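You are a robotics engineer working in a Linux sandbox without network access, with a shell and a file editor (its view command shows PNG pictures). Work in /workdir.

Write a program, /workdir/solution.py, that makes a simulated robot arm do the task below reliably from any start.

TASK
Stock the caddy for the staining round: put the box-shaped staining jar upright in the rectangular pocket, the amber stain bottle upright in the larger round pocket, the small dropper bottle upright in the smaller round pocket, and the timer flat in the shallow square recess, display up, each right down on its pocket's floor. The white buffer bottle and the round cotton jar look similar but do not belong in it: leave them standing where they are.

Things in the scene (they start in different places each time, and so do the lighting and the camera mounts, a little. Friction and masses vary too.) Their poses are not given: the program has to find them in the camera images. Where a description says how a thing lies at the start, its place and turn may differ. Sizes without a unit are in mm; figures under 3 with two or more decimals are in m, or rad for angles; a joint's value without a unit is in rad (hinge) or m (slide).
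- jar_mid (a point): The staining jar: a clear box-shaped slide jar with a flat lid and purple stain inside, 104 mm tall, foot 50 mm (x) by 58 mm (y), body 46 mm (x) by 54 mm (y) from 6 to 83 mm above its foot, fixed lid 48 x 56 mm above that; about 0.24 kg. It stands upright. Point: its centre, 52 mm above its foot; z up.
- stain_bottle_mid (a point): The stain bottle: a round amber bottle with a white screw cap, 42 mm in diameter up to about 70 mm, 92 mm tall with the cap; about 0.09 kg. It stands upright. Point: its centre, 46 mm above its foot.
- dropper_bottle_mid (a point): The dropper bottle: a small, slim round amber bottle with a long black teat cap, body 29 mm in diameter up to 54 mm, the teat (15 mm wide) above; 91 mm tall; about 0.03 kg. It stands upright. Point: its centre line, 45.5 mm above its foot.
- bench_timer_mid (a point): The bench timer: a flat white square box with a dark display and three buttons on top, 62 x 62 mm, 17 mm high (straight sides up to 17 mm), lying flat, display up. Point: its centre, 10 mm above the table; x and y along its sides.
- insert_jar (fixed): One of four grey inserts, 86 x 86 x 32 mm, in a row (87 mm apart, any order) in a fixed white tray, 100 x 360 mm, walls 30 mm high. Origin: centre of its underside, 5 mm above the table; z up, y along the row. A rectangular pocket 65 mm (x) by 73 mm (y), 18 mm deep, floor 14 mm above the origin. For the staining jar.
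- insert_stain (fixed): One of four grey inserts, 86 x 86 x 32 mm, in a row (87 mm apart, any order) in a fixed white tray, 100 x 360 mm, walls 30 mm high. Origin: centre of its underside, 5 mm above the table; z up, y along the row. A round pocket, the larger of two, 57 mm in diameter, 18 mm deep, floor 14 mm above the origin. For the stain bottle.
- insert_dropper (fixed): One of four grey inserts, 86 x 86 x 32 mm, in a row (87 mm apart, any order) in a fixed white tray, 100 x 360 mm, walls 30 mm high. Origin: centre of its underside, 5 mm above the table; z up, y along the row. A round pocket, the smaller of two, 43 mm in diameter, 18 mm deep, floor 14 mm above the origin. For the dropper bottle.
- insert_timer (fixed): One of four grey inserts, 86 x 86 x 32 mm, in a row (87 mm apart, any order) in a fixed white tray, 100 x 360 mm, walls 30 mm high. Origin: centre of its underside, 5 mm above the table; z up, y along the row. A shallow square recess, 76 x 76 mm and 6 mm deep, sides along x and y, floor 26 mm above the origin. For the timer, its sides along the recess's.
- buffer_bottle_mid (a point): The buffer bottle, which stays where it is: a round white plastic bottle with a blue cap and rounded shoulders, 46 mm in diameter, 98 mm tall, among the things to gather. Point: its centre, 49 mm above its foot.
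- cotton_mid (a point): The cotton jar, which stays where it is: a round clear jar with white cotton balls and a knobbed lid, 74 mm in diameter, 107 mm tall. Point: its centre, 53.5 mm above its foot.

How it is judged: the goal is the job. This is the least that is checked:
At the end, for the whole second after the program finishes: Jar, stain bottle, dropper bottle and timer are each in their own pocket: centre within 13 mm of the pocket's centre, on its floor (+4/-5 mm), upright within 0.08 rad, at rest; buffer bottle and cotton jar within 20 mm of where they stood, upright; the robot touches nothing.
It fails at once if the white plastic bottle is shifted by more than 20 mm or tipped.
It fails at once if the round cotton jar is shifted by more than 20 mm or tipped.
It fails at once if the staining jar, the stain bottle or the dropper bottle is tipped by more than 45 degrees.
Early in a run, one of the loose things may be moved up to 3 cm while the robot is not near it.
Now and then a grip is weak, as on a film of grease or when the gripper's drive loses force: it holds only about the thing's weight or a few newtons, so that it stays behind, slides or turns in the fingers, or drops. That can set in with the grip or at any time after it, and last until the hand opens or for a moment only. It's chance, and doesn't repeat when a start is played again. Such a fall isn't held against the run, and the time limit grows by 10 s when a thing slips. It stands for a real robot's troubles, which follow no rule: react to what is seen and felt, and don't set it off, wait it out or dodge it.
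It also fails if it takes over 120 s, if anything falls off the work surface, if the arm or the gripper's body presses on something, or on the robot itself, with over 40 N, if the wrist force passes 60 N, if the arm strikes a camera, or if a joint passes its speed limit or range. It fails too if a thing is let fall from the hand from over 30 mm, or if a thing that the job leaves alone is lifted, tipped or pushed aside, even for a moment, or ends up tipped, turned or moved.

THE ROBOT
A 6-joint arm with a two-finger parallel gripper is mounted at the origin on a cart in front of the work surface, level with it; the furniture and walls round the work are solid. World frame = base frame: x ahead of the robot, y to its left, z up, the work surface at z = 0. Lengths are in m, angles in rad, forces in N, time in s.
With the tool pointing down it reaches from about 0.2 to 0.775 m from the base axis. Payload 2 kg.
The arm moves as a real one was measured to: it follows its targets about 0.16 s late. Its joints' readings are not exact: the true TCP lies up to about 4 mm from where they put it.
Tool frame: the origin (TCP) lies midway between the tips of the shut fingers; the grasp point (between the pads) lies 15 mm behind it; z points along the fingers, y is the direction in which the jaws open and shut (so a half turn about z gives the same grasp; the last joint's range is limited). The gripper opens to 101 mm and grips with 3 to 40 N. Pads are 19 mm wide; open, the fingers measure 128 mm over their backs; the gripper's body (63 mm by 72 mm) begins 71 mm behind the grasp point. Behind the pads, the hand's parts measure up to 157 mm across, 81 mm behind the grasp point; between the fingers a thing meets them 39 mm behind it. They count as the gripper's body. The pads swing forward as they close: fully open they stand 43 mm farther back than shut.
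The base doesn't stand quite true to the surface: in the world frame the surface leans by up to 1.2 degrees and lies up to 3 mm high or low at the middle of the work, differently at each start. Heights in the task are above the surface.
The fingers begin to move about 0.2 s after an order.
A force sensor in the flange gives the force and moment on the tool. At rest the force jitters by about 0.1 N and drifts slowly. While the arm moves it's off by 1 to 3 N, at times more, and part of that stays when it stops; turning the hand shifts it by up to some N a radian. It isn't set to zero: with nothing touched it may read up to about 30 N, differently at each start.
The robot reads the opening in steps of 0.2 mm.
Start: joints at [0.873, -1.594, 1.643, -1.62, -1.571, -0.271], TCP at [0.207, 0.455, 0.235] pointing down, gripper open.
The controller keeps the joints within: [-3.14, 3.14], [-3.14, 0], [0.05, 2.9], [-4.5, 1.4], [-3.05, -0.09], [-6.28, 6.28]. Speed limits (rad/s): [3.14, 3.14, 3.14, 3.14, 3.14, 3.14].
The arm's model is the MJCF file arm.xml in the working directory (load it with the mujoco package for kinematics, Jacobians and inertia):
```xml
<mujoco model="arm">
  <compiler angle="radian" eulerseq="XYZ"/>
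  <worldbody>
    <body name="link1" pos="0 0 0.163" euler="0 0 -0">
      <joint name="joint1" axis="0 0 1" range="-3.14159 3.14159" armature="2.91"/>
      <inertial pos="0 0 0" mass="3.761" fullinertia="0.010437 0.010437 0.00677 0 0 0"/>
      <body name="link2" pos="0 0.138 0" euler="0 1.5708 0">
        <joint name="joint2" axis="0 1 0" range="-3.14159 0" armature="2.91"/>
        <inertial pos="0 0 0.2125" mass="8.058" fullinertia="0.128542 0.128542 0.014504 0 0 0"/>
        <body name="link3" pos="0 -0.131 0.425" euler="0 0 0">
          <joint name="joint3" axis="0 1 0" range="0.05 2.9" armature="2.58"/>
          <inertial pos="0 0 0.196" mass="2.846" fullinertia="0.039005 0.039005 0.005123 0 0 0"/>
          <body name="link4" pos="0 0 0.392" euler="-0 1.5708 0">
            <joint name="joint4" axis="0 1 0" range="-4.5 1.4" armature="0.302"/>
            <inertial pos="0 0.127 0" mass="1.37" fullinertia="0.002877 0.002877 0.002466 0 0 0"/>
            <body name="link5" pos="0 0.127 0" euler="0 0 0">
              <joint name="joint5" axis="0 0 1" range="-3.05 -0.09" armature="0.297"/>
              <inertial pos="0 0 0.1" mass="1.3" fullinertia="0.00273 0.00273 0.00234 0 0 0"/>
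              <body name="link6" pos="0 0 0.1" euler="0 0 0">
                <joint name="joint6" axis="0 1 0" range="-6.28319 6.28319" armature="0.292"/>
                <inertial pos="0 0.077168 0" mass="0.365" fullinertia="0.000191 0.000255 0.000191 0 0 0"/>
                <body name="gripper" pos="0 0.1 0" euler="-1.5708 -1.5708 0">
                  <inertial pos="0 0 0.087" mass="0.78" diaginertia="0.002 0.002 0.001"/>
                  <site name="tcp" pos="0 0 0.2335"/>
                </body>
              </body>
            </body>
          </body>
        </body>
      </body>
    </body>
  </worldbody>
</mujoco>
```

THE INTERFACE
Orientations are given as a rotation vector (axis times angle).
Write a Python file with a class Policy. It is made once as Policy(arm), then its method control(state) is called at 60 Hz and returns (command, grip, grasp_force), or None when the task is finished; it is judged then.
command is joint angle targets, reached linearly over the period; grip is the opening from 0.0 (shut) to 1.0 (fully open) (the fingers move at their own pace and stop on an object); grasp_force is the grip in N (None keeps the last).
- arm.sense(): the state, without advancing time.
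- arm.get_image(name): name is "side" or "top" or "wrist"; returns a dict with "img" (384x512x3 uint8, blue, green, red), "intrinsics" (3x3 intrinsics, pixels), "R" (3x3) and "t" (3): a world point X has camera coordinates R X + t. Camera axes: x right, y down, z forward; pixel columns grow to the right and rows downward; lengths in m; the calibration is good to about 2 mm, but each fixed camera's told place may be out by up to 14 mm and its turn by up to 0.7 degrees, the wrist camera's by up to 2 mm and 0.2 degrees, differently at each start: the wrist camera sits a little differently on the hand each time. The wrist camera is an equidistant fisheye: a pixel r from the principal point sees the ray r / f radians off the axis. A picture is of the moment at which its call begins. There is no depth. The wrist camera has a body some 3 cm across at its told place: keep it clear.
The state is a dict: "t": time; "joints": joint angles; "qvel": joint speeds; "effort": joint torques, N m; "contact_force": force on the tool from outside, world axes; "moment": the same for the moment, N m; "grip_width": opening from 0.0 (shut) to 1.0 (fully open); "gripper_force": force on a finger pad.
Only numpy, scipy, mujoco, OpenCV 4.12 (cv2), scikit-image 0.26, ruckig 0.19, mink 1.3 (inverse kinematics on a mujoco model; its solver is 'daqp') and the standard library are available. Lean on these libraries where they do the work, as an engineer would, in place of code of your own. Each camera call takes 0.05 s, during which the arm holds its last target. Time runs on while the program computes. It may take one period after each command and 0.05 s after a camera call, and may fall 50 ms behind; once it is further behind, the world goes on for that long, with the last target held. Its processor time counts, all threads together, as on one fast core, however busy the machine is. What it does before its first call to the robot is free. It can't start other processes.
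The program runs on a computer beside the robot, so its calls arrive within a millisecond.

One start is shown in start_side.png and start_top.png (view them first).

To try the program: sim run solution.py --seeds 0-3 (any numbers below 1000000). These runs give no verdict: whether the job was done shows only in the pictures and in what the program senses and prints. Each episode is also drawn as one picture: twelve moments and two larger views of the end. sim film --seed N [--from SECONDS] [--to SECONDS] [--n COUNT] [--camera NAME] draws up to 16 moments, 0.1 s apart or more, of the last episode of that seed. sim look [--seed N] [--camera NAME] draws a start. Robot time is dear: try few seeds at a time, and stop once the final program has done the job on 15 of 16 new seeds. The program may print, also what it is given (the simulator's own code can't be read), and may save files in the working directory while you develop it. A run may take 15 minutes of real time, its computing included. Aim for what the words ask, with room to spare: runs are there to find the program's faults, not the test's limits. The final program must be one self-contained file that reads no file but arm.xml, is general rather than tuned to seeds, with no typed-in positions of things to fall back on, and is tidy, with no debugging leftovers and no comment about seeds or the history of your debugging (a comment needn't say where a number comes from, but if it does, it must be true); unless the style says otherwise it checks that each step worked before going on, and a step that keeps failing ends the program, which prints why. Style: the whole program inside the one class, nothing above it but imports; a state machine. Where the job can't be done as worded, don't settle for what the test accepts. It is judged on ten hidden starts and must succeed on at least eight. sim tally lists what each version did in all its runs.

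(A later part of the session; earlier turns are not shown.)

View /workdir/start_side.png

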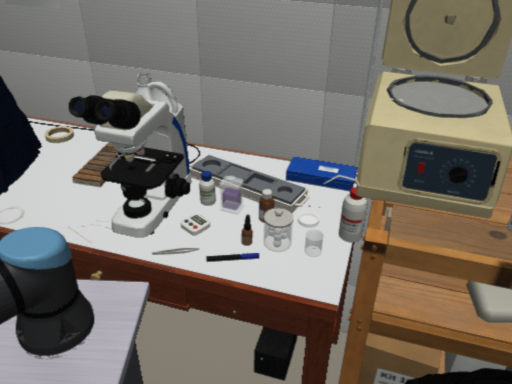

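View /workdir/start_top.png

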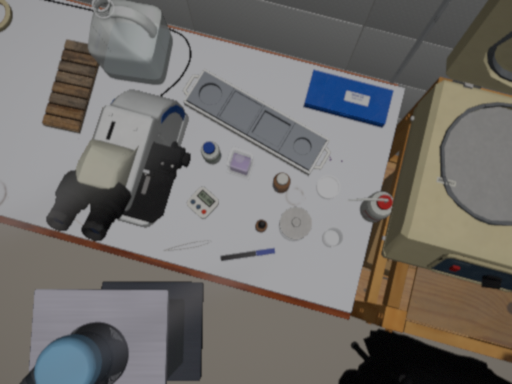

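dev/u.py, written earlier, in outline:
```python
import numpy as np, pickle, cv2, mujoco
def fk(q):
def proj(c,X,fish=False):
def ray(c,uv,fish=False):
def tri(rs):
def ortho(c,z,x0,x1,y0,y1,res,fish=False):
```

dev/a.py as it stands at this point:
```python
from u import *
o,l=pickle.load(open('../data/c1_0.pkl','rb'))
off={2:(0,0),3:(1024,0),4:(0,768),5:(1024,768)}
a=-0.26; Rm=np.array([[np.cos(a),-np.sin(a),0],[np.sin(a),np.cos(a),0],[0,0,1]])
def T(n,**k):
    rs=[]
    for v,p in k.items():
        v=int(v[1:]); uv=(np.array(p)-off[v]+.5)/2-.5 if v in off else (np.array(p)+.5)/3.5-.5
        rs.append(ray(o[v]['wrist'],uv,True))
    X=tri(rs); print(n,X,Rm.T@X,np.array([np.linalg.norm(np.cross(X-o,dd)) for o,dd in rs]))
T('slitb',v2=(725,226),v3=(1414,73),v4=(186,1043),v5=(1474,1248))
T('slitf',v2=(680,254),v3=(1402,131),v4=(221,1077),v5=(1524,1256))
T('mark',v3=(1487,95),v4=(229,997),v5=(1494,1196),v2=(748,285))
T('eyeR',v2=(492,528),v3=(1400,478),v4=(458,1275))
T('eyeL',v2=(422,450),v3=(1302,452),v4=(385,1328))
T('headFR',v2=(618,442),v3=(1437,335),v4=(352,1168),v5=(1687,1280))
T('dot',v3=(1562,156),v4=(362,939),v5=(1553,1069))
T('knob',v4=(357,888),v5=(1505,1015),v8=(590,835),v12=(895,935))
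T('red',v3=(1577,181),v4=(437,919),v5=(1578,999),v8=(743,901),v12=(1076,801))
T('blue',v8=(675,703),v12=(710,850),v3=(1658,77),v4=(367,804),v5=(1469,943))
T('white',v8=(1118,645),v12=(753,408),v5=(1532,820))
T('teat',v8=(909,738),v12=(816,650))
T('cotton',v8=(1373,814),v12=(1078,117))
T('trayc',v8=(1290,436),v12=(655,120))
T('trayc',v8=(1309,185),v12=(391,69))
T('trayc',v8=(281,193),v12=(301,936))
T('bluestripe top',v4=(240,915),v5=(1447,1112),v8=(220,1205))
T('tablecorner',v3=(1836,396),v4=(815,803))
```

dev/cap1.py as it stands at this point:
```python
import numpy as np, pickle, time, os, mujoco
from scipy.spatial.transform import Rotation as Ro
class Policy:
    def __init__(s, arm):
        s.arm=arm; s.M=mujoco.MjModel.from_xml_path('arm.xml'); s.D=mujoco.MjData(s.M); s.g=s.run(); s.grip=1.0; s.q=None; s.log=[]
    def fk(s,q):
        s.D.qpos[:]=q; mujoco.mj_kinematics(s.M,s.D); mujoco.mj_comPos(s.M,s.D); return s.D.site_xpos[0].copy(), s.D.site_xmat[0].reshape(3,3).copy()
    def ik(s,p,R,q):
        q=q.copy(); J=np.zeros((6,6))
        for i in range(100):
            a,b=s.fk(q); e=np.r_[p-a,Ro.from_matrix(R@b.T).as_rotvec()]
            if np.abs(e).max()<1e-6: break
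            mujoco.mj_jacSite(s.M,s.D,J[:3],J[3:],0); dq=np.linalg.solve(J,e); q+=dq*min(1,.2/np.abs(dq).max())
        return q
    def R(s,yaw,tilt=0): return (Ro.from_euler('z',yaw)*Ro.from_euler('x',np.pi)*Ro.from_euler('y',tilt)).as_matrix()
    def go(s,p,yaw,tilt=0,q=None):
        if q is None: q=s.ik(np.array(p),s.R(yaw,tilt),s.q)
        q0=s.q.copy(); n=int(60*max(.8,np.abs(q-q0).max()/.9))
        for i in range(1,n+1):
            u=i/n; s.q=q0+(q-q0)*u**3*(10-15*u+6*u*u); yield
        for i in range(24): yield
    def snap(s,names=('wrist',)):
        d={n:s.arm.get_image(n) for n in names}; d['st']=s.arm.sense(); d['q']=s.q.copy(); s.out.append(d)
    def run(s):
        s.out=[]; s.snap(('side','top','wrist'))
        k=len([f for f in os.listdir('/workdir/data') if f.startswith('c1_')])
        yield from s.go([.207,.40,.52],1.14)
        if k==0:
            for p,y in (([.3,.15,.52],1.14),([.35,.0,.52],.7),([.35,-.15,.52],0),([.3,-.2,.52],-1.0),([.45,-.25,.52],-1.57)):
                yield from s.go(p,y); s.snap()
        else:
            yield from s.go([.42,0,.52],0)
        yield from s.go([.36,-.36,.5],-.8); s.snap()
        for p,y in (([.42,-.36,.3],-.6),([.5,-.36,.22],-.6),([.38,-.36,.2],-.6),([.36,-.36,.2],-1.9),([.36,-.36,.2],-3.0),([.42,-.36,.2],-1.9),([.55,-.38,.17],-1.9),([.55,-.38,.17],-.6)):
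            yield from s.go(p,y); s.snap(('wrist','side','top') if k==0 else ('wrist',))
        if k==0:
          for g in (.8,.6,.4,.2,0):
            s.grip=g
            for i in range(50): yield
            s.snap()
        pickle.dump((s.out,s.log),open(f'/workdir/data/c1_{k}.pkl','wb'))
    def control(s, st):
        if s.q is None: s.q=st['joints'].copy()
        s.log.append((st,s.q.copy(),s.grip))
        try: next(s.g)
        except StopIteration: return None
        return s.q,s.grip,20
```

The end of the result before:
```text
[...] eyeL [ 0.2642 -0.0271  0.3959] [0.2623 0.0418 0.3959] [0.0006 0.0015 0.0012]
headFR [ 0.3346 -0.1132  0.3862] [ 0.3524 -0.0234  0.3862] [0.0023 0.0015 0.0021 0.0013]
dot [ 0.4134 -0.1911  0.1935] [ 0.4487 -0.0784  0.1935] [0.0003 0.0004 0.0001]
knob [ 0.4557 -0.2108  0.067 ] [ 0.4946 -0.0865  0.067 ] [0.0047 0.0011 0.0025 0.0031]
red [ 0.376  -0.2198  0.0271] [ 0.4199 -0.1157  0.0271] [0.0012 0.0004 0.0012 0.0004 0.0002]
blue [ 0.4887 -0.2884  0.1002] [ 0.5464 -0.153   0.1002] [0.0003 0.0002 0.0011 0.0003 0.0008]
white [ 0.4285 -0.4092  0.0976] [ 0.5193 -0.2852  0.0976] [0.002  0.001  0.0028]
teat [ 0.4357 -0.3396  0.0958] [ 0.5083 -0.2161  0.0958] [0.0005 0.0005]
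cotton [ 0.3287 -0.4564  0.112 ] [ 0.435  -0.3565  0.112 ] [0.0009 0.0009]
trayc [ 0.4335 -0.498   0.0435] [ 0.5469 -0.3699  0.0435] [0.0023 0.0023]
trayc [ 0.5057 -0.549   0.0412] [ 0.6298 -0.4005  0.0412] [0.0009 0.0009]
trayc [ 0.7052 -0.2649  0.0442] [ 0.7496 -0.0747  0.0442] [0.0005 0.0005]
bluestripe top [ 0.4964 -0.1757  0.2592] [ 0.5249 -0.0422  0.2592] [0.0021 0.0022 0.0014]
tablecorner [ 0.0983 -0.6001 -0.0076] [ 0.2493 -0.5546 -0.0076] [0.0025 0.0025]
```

```bash
cd /workdir/dev; cat > a.py <<'E'
from u import *
import itertools
o,l=pickle.load(open('../data/c1_0.pkl','rb'))
a=-0.26; Rm=np.array([[np.cos(a),-np.sin(a),0],[np.sin(a),np.cos(a),0],[0,0,1]])
B=[(.325,.625,-.065,.085,0,.05),(.465,.53,-.095,.11,.04,.10),(.33,.485,-.09,.09,.11,.195),(.48,.61,-.048,.066,0,.27),(.32,.55,-.045,.063,.2,.32),(.315,.44,-.055,.073,.3,.39),(.255,.33,-.045,.063,.34,.41)]
cols=[(0,0,255),(0,255,0),(255,0,0),(0,255,255),(255,0,255),(255,255,0),(0,128,255)]
ims=[]
for v,n in ((2,'wrist'),(3,'wrist'),(4,'wrist'),(5,'wrist'),(6,'wrist'),(7,'wrist'),(11,'wrist'),(0,'side')):
    c=o[v][n]; im=cv2.resize(c['img'],None,fx=2,fy=2)
    for b,col in zip(B,cols):
        C=np.array(list(itertools.product(b[0:2],b[2:4],b[4:6])))
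        for i,j in itertools.combinations(range(8),2):
            if (C[i]!=C[j]).sum()==1:
                P=np.linspace(C[i],C[j],10)@Rm.T
                if n=='side': P=P-[-.005,-.005,.02]
                cv2.polylines(im,[np.int32(proj(c,P,n=='wrist')*2)],False,col,1)
    ims.append(im)
cv2.imwrite('../pics/a.png',np.vstack([np.hstack(ims[0:2]),np.hstack(ims[2:4])]))
cv2.imwrite('../pics/b.png',np.vstack([np.hstack(ims[4:6]),np.hstack(ims[6:8])]))
E
python a.py
```

View /workdir/pics/a.png

View /workdir/pics/b.png

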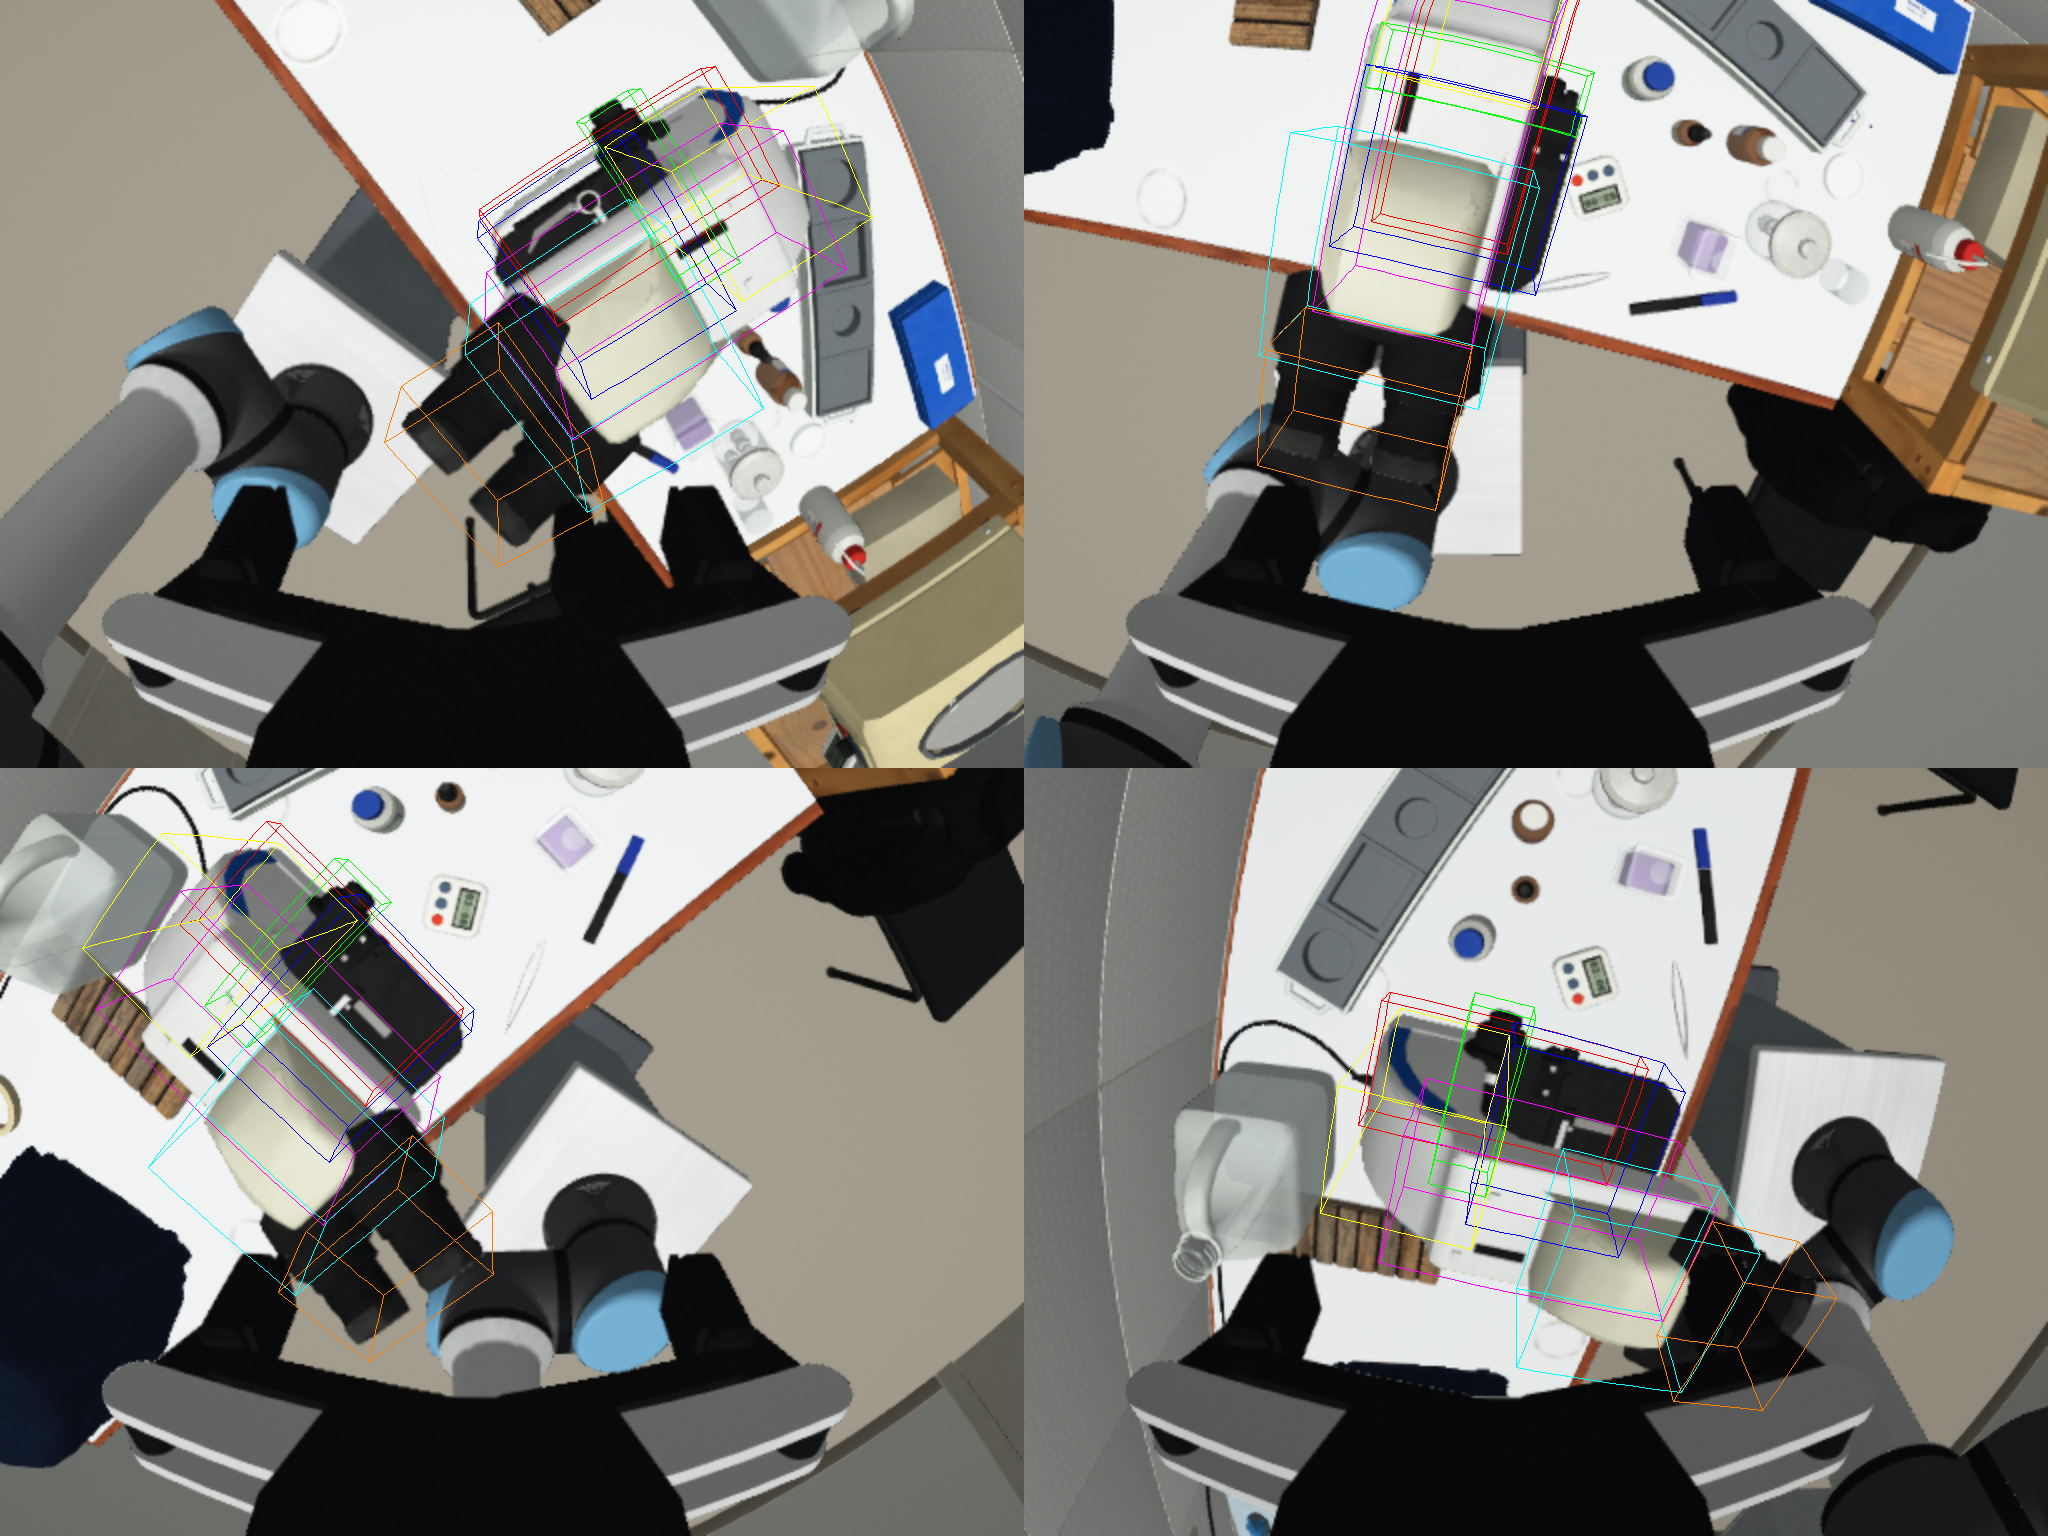

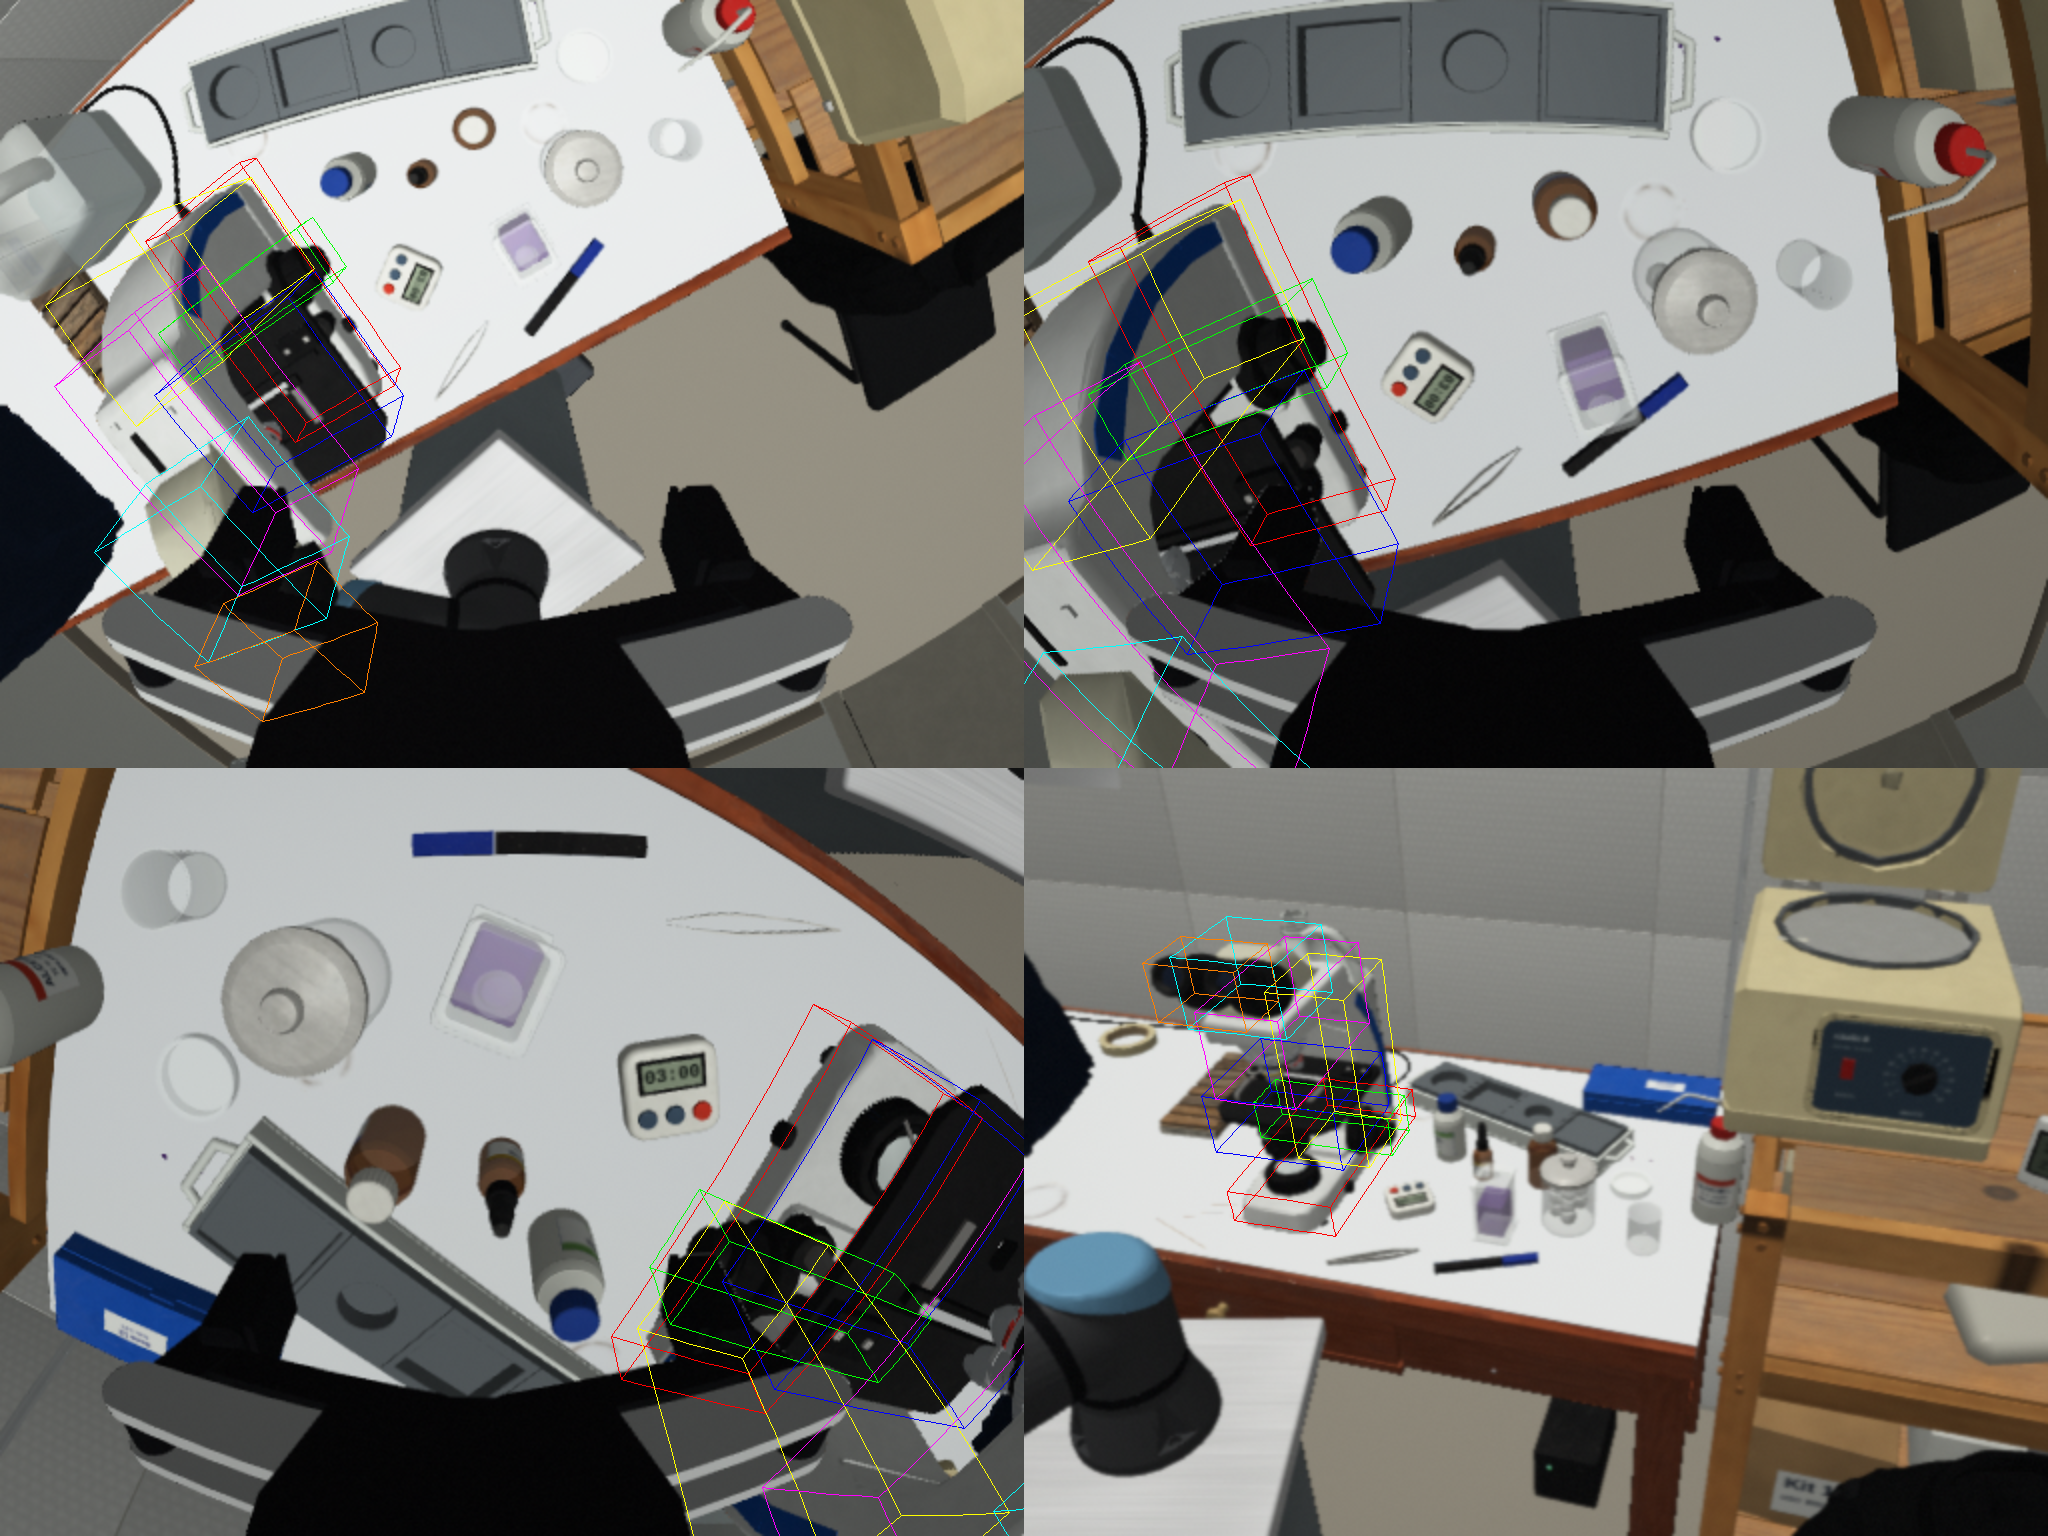

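```bash
cd /workdir; python - <<'E'
s=open('dev/cap1.py').read()
a=s.index("        yield from s.go([.207"); b=s.index("        pickle.dump")
s=s[:a]+'''        yield from s.go([.207,.40,.50],1.14)
        yield from s.go([.36,-.26,.50],-.6); s.snap()
        for p,y in (([.40,-.36,.28],-.6),([.53,-.37,.2],-.6),([.37,-.36,.2],-1.9)):
            yield from s.go(p,y); s.snap()
'''+s[b:]
s=s.replace("c1_","c2_").replace("/.9))","/1.1))")
open('dev/cap2.py','w').write(s)
E
sim run dev/cap2.py --seeds 4-11 | grep -v drawn; cd dev; cat > a.py <<'E'
from u import *
ims=[]
for k in range(8):
    o,l=pickle.load(open(f'../data/c2_{k}.pkl','rb'))
    ims+=[d['wrist']['img'][:320] for d in o[1:]]
cv2.imwrite('../pics/m.png',np.vstack([np.hstack(ims[i:i+4]) for i in range(0,16,4)]))
cv2.imwrite('../pics/m2.png',np.vstack([np.hstack(ims[i:i+4]) for i in range(16,32,4)]))
o,l=pickle.load(open('../data/c1_0.pkl','rb'))
ims=[]
for d in o[14:]:
    c=d['wrist']; p,R=fk(d['st']['joints'])
    ys=np.arange(-.09,.09,.0003); zs=np.arange(.01,-.12,-.0003)
    Z,Y=np.meshgrid(zs,ys,indexing='ij')
    uv=proj(c,np.stack([Z*0+.0095,Y,Z],-1)@R.T+p,True).astype(np.float32)
    im=cv2.remap(c['img'],uv[...,0],uv[...,1],cv2.INTER_CUBIC); im=np.uint8(255*(im/255.)**.5)
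    for z in np.arange(0,-.12,-.01): r=int((.01-z)/.0003); cv2.line(im,(0,r),(600,r),(0,200,0),1)
    for y in np.arange(-.08,.09,.01): r=int((y+.09)/.0003); cv2.line(im,(r,0),(r,600),(0,200,0) if abs(y)>1e-6 else (0,0,255),1)
    ims.append(im)
cv2.imwrite('../pics/a.png',np.vstack([np.hstack(ims[:3]),np.hstack(ims[3:])]))
E
python a.py
```

View /workdir/pics/m.png

View /workdir/pics/m2.png

View /workdir/pics/a.png

```text
seed 4: ran (8.58 s)
  peaks (forces smoothed over 0.04 s; joint_speed as a share of its limit): {'wrist_N': 2.43, 'joint_speed': 0.65}
seed 5: ran (8.58 s)
  peaks (forces smoothed over 0.04 s; joint_speed as a share of its limit): {'wrist_N': 2.41, 'joint_speed': 0.65}
seed 6: ran (8.58 s)
  peaks (forces smoothed over 0.04 s; joint_speed as a share of its limit): {'wrist_N': 2.41, 'joint_speed': 0.65}
seed 7: ran (8.58 s)
  peaks (forces smoothed over 0.04 s; joint_speed as a share of its limit): {'wrist_N': 2.43, 'joint_speed': 0.65}
seed 8: ran (8.58 s)
  peaks (forces smoothed over 0.04 s; joint_speed as a share of its limit): {'wrist_N': 2.41, 'joint_speed': 0.65}
seed 9: ran (8.58 s)
  peaks (forces smoothed over 0.04 s; joint_speed as a share of its limit): {'wrist_N': 2.41, 'joint_speed': 0.65}
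seed 10: ran (8.58 s)
  peaks (forces smoothed over 0.04 s; joint_speed as a share of its limit): {'wrist_N': 2.41, 'joint_speed': 0.65}
seed 11: ran (8.58 s)
  peaks (forces smoothed over 0.04 s; joint_speed as a share of its limit): {'wrist_N': 2.41, 'joint_speed': 0.65}
8 run
Traceback (most recent call last):
  File "/workdir/dev/a.py", line 4, in <module>
    o,l=pickle.load(open(f'../data/c2_{k}.pkl','rb'))
                    ~~~~^^^^^^^^^^^^^^^^^^^^^^^^^^^^
FileNotFoundError: [Errno 2] No such file or directory: '../data/c2_2.pkl'
```

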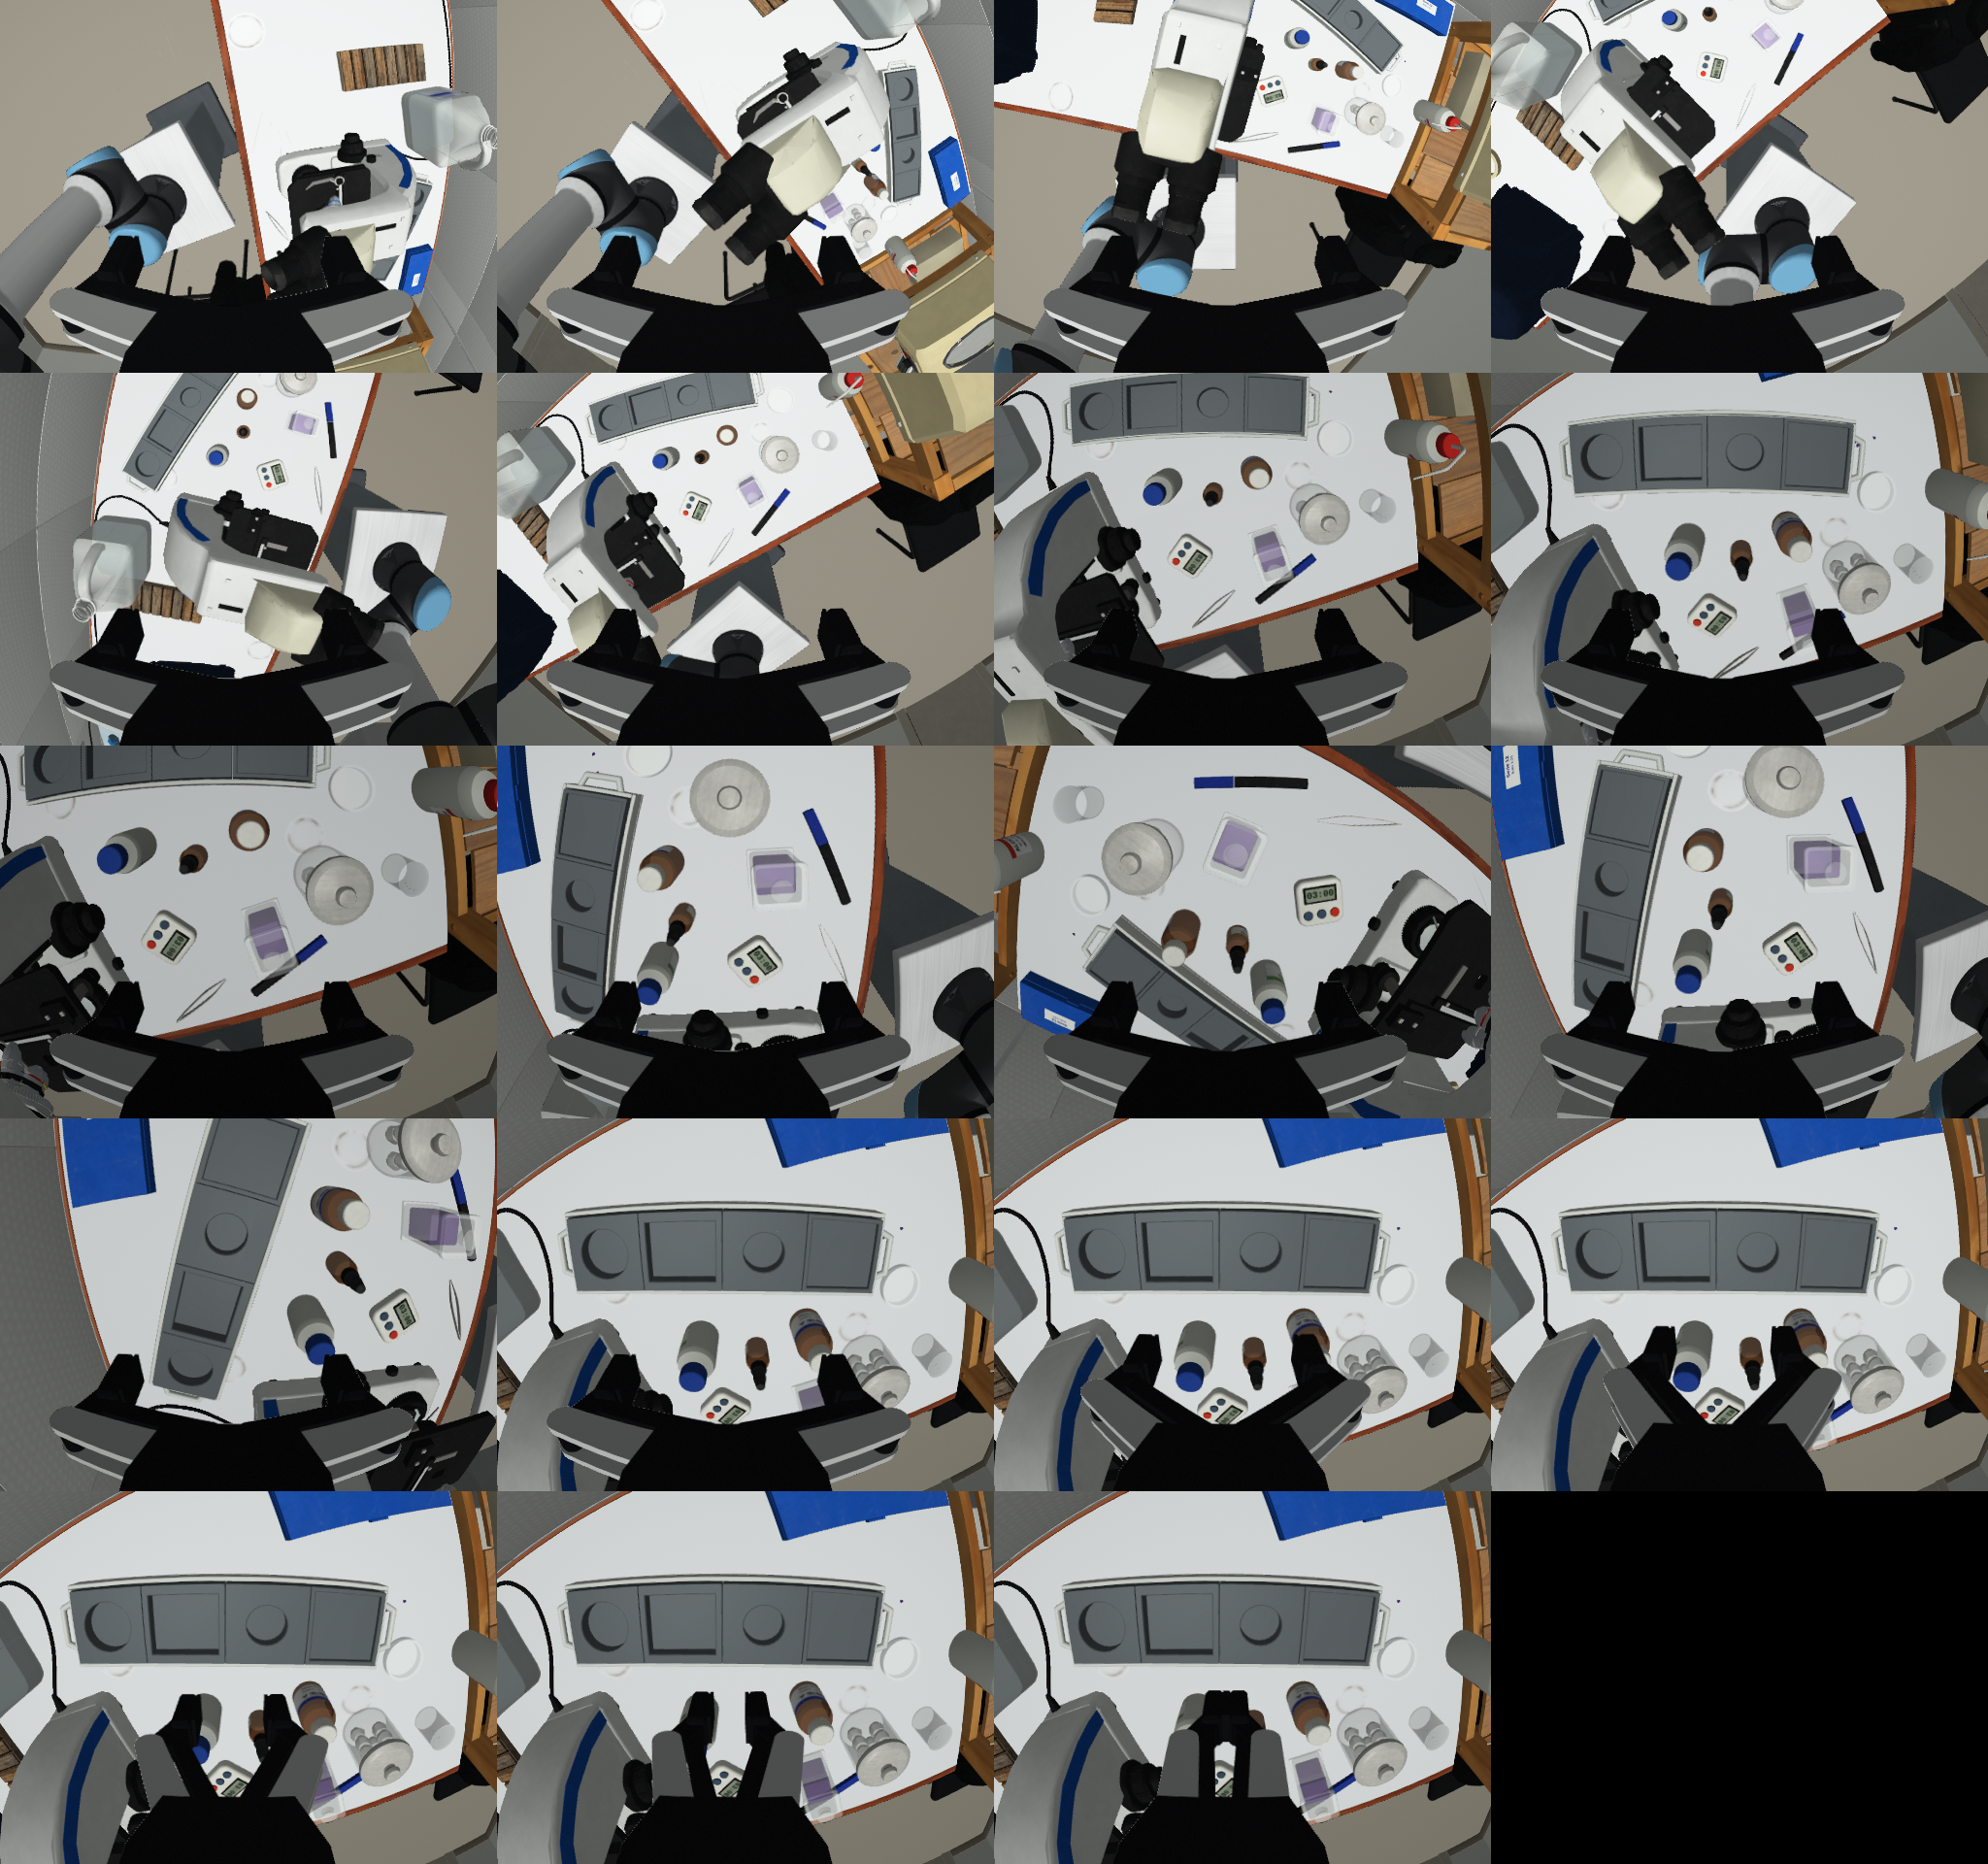

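```text
The path /workdir/pics/m2.png does not exist. Please provide a valid path.
```

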